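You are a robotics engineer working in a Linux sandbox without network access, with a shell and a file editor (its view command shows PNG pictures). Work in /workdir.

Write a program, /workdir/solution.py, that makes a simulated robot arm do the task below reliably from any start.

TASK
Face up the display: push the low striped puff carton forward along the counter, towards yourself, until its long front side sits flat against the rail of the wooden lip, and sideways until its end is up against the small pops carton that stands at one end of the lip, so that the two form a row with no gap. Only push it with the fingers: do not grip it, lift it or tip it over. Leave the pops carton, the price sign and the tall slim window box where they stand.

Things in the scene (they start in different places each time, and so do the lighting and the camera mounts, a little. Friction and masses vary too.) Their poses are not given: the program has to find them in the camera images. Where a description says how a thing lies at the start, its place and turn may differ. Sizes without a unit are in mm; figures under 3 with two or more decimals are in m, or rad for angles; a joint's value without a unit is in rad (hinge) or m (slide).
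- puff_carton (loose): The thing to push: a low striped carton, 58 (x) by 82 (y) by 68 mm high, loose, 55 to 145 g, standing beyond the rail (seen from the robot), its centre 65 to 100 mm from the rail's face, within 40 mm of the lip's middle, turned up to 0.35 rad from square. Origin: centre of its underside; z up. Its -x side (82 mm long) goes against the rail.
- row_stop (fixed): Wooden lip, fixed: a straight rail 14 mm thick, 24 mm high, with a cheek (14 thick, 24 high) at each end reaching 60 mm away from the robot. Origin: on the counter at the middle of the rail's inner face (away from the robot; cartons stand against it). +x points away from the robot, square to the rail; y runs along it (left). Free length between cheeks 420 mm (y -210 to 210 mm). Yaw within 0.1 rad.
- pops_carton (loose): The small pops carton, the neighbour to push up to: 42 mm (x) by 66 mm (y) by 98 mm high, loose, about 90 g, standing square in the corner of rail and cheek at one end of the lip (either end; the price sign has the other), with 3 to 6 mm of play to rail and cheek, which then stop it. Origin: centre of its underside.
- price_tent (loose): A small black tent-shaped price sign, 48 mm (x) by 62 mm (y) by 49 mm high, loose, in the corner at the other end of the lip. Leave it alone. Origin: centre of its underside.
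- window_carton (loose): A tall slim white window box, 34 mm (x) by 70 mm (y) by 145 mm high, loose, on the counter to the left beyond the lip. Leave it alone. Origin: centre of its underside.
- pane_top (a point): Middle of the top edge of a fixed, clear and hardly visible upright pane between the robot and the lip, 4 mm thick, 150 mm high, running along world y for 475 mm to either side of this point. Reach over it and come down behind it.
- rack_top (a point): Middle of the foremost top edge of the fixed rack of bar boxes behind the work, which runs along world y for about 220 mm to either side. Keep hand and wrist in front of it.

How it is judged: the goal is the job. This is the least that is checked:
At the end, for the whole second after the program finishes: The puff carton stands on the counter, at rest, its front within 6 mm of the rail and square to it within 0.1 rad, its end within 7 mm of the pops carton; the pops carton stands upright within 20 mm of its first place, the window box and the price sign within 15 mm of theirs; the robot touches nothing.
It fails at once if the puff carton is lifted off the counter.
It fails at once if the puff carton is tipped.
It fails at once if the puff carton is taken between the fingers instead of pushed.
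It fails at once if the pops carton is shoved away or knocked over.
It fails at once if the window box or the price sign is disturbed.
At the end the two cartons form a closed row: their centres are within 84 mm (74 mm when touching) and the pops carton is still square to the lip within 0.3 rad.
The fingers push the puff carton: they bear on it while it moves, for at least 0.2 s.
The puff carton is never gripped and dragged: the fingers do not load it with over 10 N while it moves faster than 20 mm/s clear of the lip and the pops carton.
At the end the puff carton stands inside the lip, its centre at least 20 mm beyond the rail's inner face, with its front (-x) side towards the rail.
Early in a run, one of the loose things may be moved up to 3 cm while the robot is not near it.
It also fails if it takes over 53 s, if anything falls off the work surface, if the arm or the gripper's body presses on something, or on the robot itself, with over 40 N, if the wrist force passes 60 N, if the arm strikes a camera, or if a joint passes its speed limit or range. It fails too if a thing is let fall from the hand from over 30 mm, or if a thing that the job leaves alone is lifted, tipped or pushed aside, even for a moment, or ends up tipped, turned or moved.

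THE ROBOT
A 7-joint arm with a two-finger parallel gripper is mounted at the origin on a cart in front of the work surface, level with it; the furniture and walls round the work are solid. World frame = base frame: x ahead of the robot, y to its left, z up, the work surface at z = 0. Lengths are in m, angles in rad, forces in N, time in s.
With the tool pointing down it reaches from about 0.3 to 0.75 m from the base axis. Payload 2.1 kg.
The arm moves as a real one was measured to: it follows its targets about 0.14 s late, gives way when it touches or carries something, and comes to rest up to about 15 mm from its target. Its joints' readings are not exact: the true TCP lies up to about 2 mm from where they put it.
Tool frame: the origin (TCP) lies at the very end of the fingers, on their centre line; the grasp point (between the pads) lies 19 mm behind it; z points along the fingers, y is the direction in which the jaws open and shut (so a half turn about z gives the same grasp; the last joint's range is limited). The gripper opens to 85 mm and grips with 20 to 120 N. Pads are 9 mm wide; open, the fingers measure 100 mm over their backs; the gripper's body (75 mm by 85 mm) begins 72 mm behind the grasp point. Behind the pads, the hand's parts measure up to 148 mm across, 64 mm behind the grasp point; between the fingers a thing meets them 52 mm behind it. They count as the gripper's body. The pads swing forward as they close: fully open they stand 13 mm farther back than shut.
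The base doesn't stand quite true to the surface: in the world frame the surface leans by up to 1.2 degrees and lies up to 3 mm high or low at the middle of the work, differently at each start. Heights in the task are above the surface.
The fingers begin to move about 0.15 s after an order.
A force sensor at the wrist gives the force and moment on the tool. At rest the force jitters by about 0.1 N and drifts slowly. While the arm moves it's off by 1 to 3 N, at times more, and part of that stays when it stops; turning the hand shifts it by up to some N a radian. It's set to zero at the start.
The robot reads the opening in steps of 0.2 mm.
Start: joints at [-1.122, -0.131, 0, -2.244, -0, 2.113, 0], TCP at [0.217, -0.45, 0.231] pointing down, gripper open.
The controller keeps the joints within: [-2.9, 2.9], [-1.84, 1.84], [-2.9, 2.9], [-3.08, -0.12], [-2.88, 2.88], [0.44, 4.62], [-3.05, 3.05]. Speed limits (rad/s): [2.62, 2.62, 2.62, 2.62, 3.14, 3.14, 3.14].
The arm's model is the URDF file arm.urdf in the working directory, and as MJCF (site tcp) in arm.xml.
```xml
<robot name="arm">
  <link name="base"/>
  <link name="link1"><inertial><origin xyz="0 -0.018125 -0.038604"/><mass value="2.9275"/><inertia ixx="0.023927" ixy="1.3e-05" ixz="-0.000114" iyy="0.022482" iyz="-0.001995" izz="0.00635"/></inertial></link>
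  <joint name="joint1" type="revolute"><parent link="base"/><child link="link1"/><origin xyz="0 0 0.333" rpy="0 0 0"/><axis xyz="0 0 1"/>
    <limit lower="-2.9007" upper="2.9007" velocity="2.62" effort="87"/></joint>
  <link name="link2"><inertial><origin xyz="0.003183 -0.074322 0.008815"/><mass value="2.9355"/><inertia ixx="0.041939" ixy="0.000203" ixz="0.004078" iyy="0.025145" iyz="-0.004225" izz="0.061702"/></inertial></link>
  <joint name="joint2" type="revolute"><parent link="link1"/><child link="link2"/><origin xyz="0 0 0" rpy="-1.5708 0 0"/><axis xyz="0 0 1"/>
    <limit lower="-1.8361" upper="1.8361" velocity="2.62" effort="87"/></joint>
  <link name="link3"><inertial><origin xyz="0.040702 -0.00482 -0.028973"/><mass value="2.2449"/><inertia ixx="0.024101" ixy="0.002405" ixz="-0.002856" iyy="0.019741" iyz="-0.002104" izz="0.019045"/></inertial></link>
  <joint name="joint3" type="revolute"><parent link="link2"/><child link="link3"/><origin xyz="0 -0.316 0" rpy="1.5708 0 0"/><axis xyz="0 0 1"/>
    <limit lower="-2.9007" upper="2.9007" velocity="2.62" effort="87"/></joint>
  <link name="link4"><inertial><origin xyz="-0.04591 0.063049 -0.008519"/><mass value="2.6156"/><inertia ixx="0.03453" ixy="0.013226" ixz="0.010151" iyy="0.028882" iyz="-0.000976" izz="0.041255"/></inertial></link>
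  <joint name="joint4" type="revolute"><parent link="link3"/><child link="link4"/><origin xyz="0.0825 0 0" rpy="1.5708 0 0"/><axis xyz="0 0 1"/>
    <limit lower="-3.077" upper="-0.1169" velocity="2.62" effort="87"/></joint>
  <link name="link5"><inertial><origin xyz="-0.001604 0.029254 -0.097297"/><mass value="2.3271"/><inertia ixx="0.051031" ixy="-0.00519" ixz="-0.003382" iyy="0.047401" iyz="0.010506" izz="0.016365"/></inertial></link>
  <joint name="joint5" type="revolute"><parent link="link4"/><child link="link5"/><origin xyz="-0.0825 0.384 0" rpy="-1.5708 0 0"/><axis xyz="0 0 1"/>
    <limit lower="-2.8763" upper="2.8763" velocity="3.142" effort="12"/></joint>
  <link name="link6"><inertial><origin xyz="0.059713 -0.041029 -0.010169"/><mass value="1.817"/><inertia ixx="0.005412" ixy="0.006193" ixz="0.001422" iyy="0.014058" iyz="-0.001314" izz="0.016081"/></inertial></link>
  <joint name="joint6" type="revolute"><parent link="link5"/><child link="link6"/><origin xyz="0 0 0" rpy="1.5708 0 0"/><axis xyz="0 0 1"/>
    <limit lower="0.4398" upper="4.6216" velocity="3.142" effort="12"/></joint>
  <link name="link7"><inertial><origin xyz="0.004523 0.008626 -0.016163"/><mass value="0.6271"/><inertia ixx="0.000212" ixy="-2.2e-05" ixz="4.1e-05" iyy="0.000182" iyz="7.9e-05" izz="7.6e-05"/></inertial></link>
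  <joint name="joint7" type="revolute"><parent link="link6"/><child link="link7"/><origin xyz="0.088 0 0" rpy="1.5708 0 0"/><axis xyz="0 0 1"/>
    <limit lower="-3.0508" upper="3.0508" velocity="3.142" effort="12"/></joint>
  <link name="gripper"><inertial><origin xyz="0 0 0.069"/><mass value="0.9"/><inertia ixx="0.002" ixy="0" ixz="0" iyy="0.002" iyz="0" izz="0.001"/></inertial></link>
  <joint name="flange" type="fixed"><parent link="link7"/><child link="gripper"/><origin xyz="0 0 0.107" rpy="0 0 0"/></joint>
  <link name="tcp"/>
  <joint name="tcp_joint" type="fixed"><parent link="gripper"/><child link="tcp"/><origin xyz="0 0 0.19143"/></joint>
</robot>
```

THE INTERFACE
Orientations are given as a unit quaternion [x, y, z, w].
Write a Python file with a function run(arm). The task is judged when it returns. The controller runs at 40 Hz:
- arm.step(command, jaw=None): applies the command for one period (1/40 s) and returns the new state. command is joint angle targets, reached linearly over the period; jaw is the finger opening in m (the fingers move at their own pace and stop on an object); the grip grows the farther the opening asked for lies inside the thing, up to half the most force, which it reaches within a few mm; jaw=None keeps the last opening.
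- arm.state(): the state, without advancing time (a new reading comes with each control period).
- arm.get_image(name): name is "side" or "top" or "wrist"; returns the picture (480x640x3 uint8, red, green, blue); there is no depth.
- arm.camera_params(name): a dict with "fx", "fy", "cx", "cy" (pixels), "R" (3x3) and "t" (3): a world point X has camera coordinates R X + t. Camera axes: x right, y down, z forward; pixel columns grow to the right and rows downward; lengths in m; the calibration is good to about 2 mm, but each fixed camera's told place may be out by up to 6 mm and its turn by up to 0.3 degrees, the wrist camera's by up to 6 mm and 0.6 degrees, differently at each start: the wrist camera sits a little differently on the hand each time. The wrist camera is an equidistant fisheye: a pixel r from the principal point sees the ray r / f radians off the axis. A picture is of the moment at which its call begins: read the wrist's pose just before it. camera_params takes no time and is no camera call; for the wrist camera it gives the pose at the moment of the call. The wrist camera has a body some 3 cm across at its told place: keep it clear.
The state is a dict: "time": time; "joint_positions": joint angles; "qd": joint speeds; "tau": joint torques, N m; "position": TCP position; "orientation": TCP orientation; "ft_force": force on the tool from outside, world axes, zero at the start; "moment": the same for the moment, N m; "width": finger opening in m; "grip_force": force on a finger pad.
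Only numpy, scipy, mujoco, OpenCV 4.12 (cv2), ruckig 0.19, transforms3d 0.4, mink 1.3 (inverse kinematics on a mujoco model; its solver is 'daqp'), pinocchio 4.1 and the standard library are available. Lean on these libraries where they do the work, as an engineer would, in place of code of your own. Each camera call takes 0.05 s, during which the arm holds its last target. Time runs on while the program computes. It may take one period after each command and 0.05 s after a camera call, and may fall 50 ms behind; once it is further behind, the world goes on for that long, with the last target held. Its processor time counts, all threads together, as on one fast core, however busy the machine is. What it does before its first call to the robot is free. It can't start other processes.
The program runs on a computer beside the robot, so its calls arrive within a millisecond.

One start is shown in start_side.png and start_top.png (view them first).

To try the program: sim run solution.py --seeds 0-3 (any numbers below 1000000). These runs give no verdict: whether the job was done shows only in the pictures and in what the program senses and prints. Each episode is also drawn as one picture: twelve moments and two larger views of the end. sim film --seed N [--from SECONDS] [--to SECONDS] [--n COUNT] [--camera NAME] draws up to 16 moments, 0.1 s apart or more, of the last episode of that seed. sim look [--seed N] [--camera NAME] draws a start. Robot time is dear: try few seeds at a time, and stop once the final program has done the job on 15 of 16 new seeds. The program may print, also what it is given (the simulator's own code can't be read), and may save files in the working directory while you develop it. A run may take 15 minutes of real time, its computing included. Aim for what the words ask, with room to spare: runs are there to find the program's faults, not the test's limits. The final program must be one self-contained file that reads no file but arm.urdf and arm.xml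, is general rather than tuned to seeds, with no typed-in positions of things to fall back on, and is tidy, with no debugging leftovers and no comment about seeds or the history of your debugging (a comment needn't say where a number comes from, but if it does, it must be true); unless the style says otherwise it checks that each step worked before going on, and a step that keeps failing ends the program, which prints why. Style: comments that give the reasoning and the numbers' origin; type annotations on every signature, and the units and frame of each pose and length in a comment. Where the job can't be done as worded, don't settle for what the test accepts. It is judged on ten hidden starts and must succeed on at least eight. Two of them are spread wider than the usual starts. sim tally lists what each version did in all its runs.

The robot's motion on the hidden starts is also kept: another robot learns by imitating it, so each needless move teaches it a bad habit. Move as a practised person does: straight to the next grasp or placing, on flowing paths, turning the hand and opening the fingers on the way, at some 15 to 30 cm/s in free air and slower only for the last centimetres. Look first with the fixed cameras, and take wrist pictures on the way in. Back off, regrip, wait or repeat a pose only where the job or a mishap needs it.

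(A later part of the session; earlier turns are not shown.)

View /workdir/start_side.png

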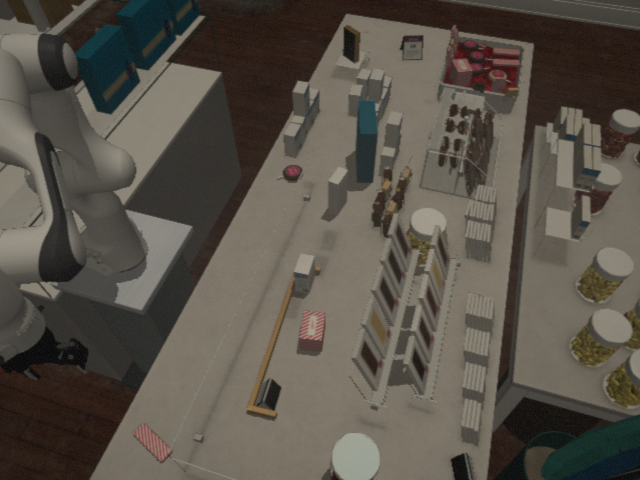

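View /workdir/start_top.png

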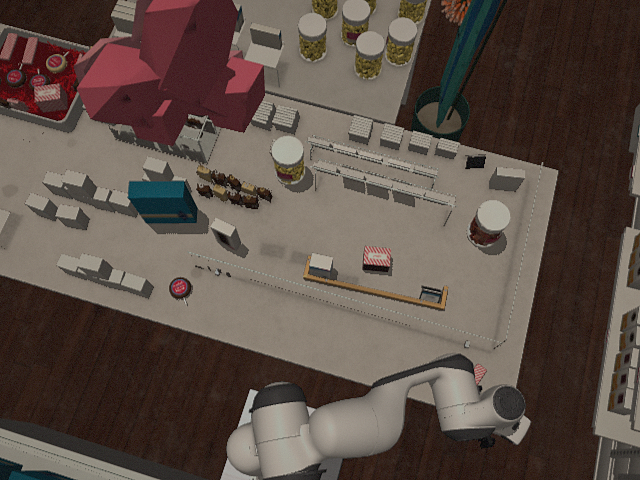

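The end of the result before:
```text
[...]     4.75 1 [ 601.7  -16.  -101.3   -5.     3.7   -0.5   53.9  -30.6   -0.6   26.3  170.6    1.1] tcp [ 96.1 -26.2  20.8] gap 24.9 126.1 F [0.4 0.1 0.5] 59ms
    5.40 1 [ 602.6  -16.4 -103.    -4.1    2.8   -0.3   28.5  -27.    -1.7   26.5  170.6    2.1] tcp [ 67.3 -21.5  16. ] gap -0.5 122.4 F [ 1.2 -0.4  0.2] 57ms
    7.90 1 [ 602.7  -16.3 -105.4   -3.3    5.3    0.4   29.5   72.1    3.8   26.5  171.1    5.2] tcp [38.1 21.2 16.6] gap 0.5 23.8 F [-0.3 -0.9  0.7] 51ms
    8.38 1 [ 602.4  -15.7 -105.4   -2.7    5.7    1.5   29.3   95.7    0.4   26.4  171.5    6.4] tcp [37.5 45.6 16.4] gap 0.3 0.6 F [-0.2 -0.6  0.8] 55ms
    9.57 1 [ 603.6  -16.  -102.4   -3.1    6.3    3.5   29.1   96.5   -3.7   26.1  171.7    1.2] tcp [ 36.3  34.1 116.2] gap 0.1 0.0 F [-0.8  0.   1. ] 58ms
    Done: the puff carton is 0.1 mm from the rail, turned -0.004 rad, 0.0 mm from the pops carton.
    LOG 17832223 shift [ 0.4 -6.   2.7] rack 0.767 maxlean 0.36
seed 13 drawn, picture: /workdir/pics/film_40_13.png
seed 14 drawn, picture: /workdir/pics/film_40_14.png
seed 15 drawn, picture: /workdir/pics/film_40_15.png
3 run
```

```bash
cd /workdir; sed -n '17,125p;640,860p' solution.py; sed -n 443p solution.py
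```

```text
fingertips lead to the left.
"""
from __future__ import annotations

from dataclasses import dataclass, field
from typing import Any

import cv2
import mink
import mujoco
import numpy as np
import ruckig
from scipy.spatial.transform import Rotation

Array = np.ndarray
cv2.setNumThreads(1)  # the time of all threads counts, so more of them gain nothing

# Sizes from the task (x, y, height; m, in each thing's own frame).
PUFF = np.array([0.058, 0.082, 0.068])
POPS = np.array([0.042, 0.066, 0.098])
SIGN = np.array([0.048, 0.062, 0.049])
WOOD_THICK, WOOD_HIGH, CHEEK_LONG, LIP_HALF = 0.014, 0.024, 0.060, 0.210
PLAY = 0.0045  # middle of the 3 to 6 mm between a corner's occupant and the wood
PANE_HIGH = 0.150
PAD_WIDE = 0.009

# Sizes measured in the pictures (m).
LABEL = np.array([0.020, 0.060])  # white label in the middle of the puff carton's top
WOOD_BEVEL = 0.0005  # its rounded edges show this far inside the wood's box
TOUCHING = 0.0012  # the gap that the fit shows between cartons pressed firmly together
RACK_HIGH = 0.277  # the rack's foremost edge above the counter
# The hand's half-thickness along tool x against the distance behind the TCP: narrow tip,
# wider shank, knuckles.
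FINGER_BACK = np.array([0.002, 0.024, 0.026, 0.060, 0.064])
FINGER_HALF = np.array([0.0045, 0.0045, 0.009, 0.009, 0.020])
FINGER_THICK = 0.0075  # along tool y: (100 - 85) / 2 mm, from the task
# Points (tool frame) that come nearest to the rack, which overhangs and leaves more room
# lower down: the two edges of the handle on the last link, and the top of the wrist. They
# are those of a Franka arm, which this one matches in the side camera's pictures.
WRIST_HULL = np.array([[0.082, 0.043, -0.196], [0.082, 0.043, -0.232], [0.050, 0.0, -0.360]])

# How the job is done.
HOVER_HIGH = PANE_HIGH + 0.030  # the TCP stays above this until it is beyond the rail
CLEAR_HIGH = PUFF[2] + 0.030  # the fingertips pass over the puff carton at this height
TIP_HIGH = 0.018  # low, so as not to tip the carton, but with the knuckles above its top
CLEARANCE = 0.010  # finger to carton when not pushing; about three times the usual error
FINGER_ROOM = 0.045  # the shut, rolled fingers take 26 mm, with about a CLEARANCE each side
RACK_MARGIN = 0.012  # the rack is found to about 5 mm
SPREAD = 0.040  # both fingers well within the 82 mm side; too narrow to admit the carton
SHUT = 0.002  # one blunt finger, without the pads squeezing each other
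LEAN_MIN, LEAN_MAX = -0.10, 0.70  # a little away from the carton, unless the rack forbids
ROLL = 0.20  # makes the very tip, not the shank, lead the sideways push
LAST_BIT = 0.008  # the end of a push, made slowly from a fresh picture
PRESS = 0.0015  # travel beyond a gap as seen, to cover the error in seeing it
GAP_OK, TURN_OK = 0.0015, 0.03  # a push is done; well inside the task's 6 mm and 0.1 rad
ROW_GAP_OK, ROW_TURN_OK = 0.003, 0.05  # the finished row needs no further touch
FORCE_STOP = 7.0  # above the sensor's 3 N error in motion plus the carton's friction
FREE_SPEED, NEAR_SPEED, PUSH_SPEED, TOUCH_SPEED = 0.30, 0.18, 0.08, 0.03  # m/s
TRIES = 3
TIME_LIMIT = 40.0  # no new try begins after this; one takes under 10 s of the 53 s allowed


class JobFailed(Exception):
    """A step cannot be done; the message says why."""


def turn_z(angle: float) -> Array:
    """Rotation matrix about z."""
    c, s = np.cos(angle), np.sin(angle)
    return np.array([[c, -s, 0.0], [s, c, 0.0], [0.0, 0.0, 1.0]])


def hand_pose(state: dict[str, Any]) -> Array:
    """The hand pose in a state of the arm."""
    upright = Rotation.from_quat(state["orientation"]) * Rotation.from_euler("x", np.pi)
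    return np.r_[state["position"], upright.as_euler("ZYX") * [1, -1, 1]]


def tip_height(lean: float) -> float:
    """Pushing height of the TCP above the counter; leaning lowers the knuckles over the carton."""
    return TIP_HIGH + 0.04 * max(lean, 0.0)


def standoff(lean: float) -> float:
    """How far the TCP is beyond the carton's back (lip x) when the fingers' sides touch it."""
    back = np.linspace(FINGER_BACK[0], FINGER_BACK[-1], 63)
    half = np.interp(back, FINGER_BACK, FINGER_HALF)
    below_top = tip_height(lean) + back * np.cos(lean) - half * np.sin(lean) < PUFF[2]
    return float((half * np.cos(lean) + back * np.sin(lean))[below_top].max())


def tool_axes(pose: Array) -> Array:
    """Rotation from tool to world for a hand pose."""
    return Rotation.from_euler("ZYX", [pose[3], -pose[4], pose[5] + np.pi]).as_matrix()


# ------------------------------------------------------------------------------ the scene

@dataclass
class Scene:
    """Where things stand. `vector` holds, in this order:
    lip   x, y (world), yaw; the counter's height (world) there and its slopes along
          lip x and y
    puff  x, y, yaw (lip frame)
    pops  x, y, yaw (lip frame)
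    """
    vector: Array
    side: int = 0  # +1 if the pops carton is at the left end, -1 if at the right
    rack_x: float = np.inf  # world x of the rack's foremost edge

    def go(self, pose: Array, speed: float) -> None:
        """Add a stroke from the present goal to this hand pose."""
        change = pose - self.goal
        length = max(np.linalg.norm(change[:3]), 0.2 * np.linalg.norm(change[3:]))  # the hand is 0.2 m long
        if length < 1e-4:
            return
        request, progress = ruckig.InputParameter(1), ruckig.Trajectory(1)
        request.target_position = [1.0]
        request.max_velocity, request.max_acceleration = [speed / length], [ACCELERATION / length]
        request.max_jerk = [JERK / length]
        ruckig.Ruckig(1).calculate(request, progress)
        self.strokes.append(Stroke(self.horizon(), change, progress))
        self.goal = pose.copy()

    def horizon(self) -> float:
        """The time up to which the path has been commanded."""
        return self.arm.state()["time"] + COMMAND_DELAY + PERIOD

    def time_left(self) -> float:
        return max((stroke.end for stroke in self.strokes), default=0.0) - self.horizon()

    def joints_at(self, time: float) -> Array:
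        """Joint angles that put the hand on its path at this time."""
        pose = self.goal - sum(stroke.left_at(time) for stroke in self.strokes)
        self.reach.set_target(mink.SE3.from_rotation_and_translation(mink.SO3.from_matrix(tool_axes(pose)), pose[:3]))
        for _ in range(2):
            self.kinematics.integrate_inplace(mink.solve_ik(self.kinematics, [self.reach, self.elbow], 1.0, "daqp", 1e-6), 1.0)
        return self.kinematics.q

    def step(self, ahead: float = 0.0) -> None:
        """One control period. The target is put beyond the path by just as much as makes the
        arm's springs overcome damping, inertia and friction; feedback removes the rest."""
        self.state = self.arm.state()
        now = self.state["time"]
        error = self.joints_at(now) - self.state["joint_positions"]
        time = now + PERIOD + COMMAND_DELAY + ahead
        before, joints, after = (self.joints_at(time + k * PERIOD) for k in (-1, 0, 1))
        speed, acceleration = (after - before) / (2 * PERIOD), (after - 2 * joints + before) / PERIOD ** 2

        data, jacobian, inertial = self.kinematics.data, np.zeros((6, 7)), np.zeros(7)
        mujoco.mj_forward(self.model, data)
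        mujoco.mj_jacBody(self.model, data, jacobian[:3], jacobian[3:], self.model.body("gripper").id)
        mujoco.mj_mulM(self.model, data, inertial, acceleration)
        self.friction += 0.5 * (JOINT_FRICTION * np.tanh(speed / 0.008) - self.friction)
        torque = inertial + (JOINT_DAMPER + jacobian.T @ FLANGE_DAMPER @ jacobian) @ speed + self.friction
        lead = np.linalg.solve(JOINT_SPRING + jacobian.T @ FLANGE_SPRING @ jacobian, torque)
        self.offset = np.clip(self.offset + 3.0 * PERIOD * error, -0.04, 0.04)

        self.state = self.arm.step(joints + lead + self.offset + np.clip(0.8 * error, -0.02, 0.02), self.jaw)
        self.force += 0.4 * (self.state["ft_force"] - self.force)

    def follow(self, until_left: float = 0.0, watch: Array | None = None) -> bool:
        """Follow the path until this many seconds of it are left. If the hand meets
        FORCE_STOP against the direction `watch` (world), stop it and return False."""
        zero = self.force.copy()
        while self.time_left() > until_left:
            self.step()
            if watch is not None and (zero - self.force) @ watch > FORCE_STOP:
                self.stop()
                return False
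        return True

    def stop(self) -> None:
        """Make the place where the hand is its goal, so that it presses no further."""
        self.goal -= sum(stroke.left_at(self.state["time"]) for stroke in self.strokes)
        self.goal[:3] = self.state["position"]
        self.strokes = []


# -------------------------------------------------------------------------------- the job

class Job:
    """The steps of the job, on one estimate of the scene that every picture updates."""

    def __init__(self, arm: Any, model: mujoco.MjModel) -> None:
        self.arm = arm
        self.mover = Mover(arm, model)
        self.scene = Scene(np.zeros(12))
        self.camera_shift = np.zeros(3)  # tool frame
        self.seen_from = np.zeros(6)  # the hand pose at the last good wrist picture
        self.pushing: Array | None = None  # direction (x, y; lip frame) of the push under way

    def survey(self) -> None:
        """Find everything, to about 1 cm, with the fixed cameras."""
        top, side = (View(self.arm.get_image(name), self.arm.camera_params(name), False) for name in ("top", "side"))
        self.scene = scene = find_lip(top)
        if not find_puff(top, scene, np.array([0.09, 0.0]), np.array([0.08, 0.18])):
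            raise JobFailed("the puff carton is not to be seen beyond the rail")
        scene.side = find_pops_side(top, side, scene)
        scene.pops[:2] = corner_place(POPS, scene.side)
        scene.rack_x = find_rack(top, side, scene)

    def wrist_view(self) -> tuple[View, dict[str, Any]]:
        """A wrist picture, taken on the move, and the arm's state at that moment."""
        self.mover.step(ahead=PERIOD)  # the target then stands for two periods: aim for their middle
        state, params = self.arm.state(), self.arm.camera_params("wrist")
        view = View(self.arm.get_image("wrist"), params, True)
        view.centre += Rotation.from_quat(state["orientation"]).apply(self.camera_shift)
        return view, state

    def calibrate(self) -> bool:
        """Correct the wrist camera's place, if the fingertips show clearly."""
        shift = find_camera_shift(*self.wrist_view())
        if shift is not None:
            self.camera_shift += shift
        return shift is not None

    def look(self, from_afar: bool = False) -> bool:
        """Update the scene from a wrist picture; False if that does not show the puff carton.
        Control steps between the stages keep the arm going during the computation."""
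        view, state = self.wrist_view()
        if from_afar:
            pieces = visible_edges(view, self.scene, state)
            fit_scene(view, self.scene, pieces[EDGES.body[pieces] == LIP], (24, 8, 4))
            self.mover.step()
            follow_pops(view, self.scene, state)
            self.mover.step()
        scene = self.scene.copy()
        near, tcp = scene.puff[:2].copy(), scene.to_lip(state["position"])[:2]
        if self.pushing is not None:  # the carton has at least kept ahead of the fingers
            ahead = np.abs(self.pushing) @ PUFF[:2] / 2 + FINGER_THICK
            near += self.pushing * max(0.0, (tcp - near) @ self.pushing + ahead)
        if not find_puff(view, scene, near, np.full(2, 0.05 if from_afar else 0.035)):
            return False
        self.mover.step()
        fitted = refine(view, scene, state)
        if fitted is None:
            return False
        self.scene, self.seen_from = fitted, hand_pose(state)
        return True

    def look_surely(self, from_afar: bool = False) -> None:
        """Motion can blur a picture, so the last tries are made at rest."""
        if self.look(from_afar) or self.look(from_afar):
            return
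        self.mover.follow()
        if not any(self.look(from_afar) for _ in range(TRIES)):
            raise JobFailed("the wrist camera does not find the puff carton")

    def pose(self, x: float, y: float, roll: float = 0.0, from_face: bool = False) -> Array:
        """Hand pose at pushing height with the TCP at (x, y) in the lip frame or, if from_face,
        with the fingers' near side at x. It leans as little as keeps the wrist off the rack."""
        scene = self.scene
        for lean in np.arange(LEAN_MIN, LEAN_MAX, 0.02):
            tcp = np.array([x + (standoff(lean) if from_face else 0.0), y, tip_height(lean)])
            pose = np.r_[scene.to_world(tcp), scene.yaw, lean, roll]
            if pose[0] + (WRIST_HULL @ tool_axes(pose)[0]).max() < scene.rack_x - RACK_MARGIN:
                return pose
        raise JobFailed("there is no room for the hand between the puff carton and the rack")

    def behind_carton(self) -> Array:
        """Hand pose with the spread fingers just off the middle of the carton's back."""
        x, y, yaw = self.scene.puff
        return self.pose(x + self.scene.puff_reach()[0] + CLEARANCE, y + PUFF[0] / 2 * np.sin(yaw), from_face=True)

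    def beside_carton(self) -> Array:
        """Hand pose with the shut fingers just off the carton's free end. Pushing it 14 mm
        behind the middle turns the carton's other end towards the rail, which guides it."""
        scene = self.scene
        y = scene.puff[1] - scene.side * (scene.puff_reach()[1] + FINGER_THICK + CLEARANCE)
        return self.pose(scene.puff[0] + 0.014, y, scene.side * ROLL)

    def raised(self, pose: Array, height: float) -> Array:
        """The hand pose at this height above the counter."""
        return np.r_[pose[:2], self.scene.vector[3] + height, pose[3:]]

    def reach_in(self) -> None:
        """Reach over the pane, wherever between robot and lip that stands, to just beyond the
        rail. From there, with the hand near upright, the camera has the whole lip in view."""
        mover, scene = self.mover, self.scene
        mover.jaw = SPREAD
        over_rail = scene.to_world(np.array([CHEEK_LONG, scene.puff[1], HOVER_HIGH]))
        mover.go(np.r_[over_rail, scene.yaw, max(self.behind_carton()[4], 0.0) / 3, 0.0], FREE_SPEED)
        # After 0.9 s the jaws are still and the fingers show against the bare counter.
        mover.follow(mover.time_left() - 0.9)
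        for _ in range(TRIES):
            if self.calibrate():
                break
            mover.follow(mover.time_left() - 0.1)
        else:
            print("The fingertips did not show clearly; the wrist camera is used as told.")
        mover.follow(0.45)  # the last 5 cm or so, all beyond the rail

    def come_down(self, behind: bool) -> None:
        """Lower the fingers behind or beside the carton, aiming anew on the way."""
        mover, aim = self.mover, self.behind_carton if behind else self.beside_carton
        mover.jaw = SPREAD if behind else SHUT
        for _ in range(TRIES):
            mover.go(self.raised(aim(), CLEAR_HIGH), NEAR_SPEED)
            mover.follow(mover.time_left() - 0.15)
            self.look(from_afar=True)
            mover.go(self.raised(aim(), CLEAR_HIGH), NEAR_SPEED)
            mover.follow(0.40)
            self.look_surely(from_afar=True)
            mover.go(self.raised(aim(), CLEAR_HIGH), NEAR_SPEED)
            mover.follow(0.30)  # a large correction ends before the tips are below the top
            mover.go(aim(), NEAR_SPEED)
            if mover.follow(0.20, watch=np.array([0.0, 0.0, -1.0])):
                return
            mover.go(self.raised(mover.goal, CLEAR_HIGH), NEAR_SPEED)
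            mover.follow()
        raise JobFailed("the fingers keep striking something on the way down")

    def push(self, pose: Array, to_rail: bool) -> None:
        """Push, to the rail or along it, as far as this hand pose, which is a little short of
        the end. Then finish by the gap that the camera shows, and check that it has closed."""
        mover = self.mover
        self.pushing = np.array([-1.0, 0.0] if to_rail else [0.0, self.scene.side])
        direction = self.scene.frame()[0][:, :2] @ self.pushing  # world
        mover.go(pose, PUSH_SPEED)
        free = mover.follow(0.35, watch=direction)
        for attempt in range(TRIES + 1):
            self.look_surely()
            gap = self.scene.rail_gap() if to_rail else self.scene.row_gap()
            closed = self.scene.at_rail(GAP_OK, TURN_OK) if to_rail else gap < GAP_OK
            if (closed and attempt > 0) or not free or attempt == TRIES:
                break
            travel = (self.seen_from - mover.goal)[:3] @ direction + max(gap, 0.0) + PRESS
            if to_rail:  # the fingers also have the carton to square, and lose reach as they straighten
                travel += abs(self.scene.puff[2]) * SPREAD / 2 + standoff(self.seen_from[4]) - standoff(mover.goal[4])
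    facing = np.array([np.sum(in_world(scene, EDGES.body, EDGES.faces[:, k], False) * to_eye, axis=1) for k in range(2)])
```

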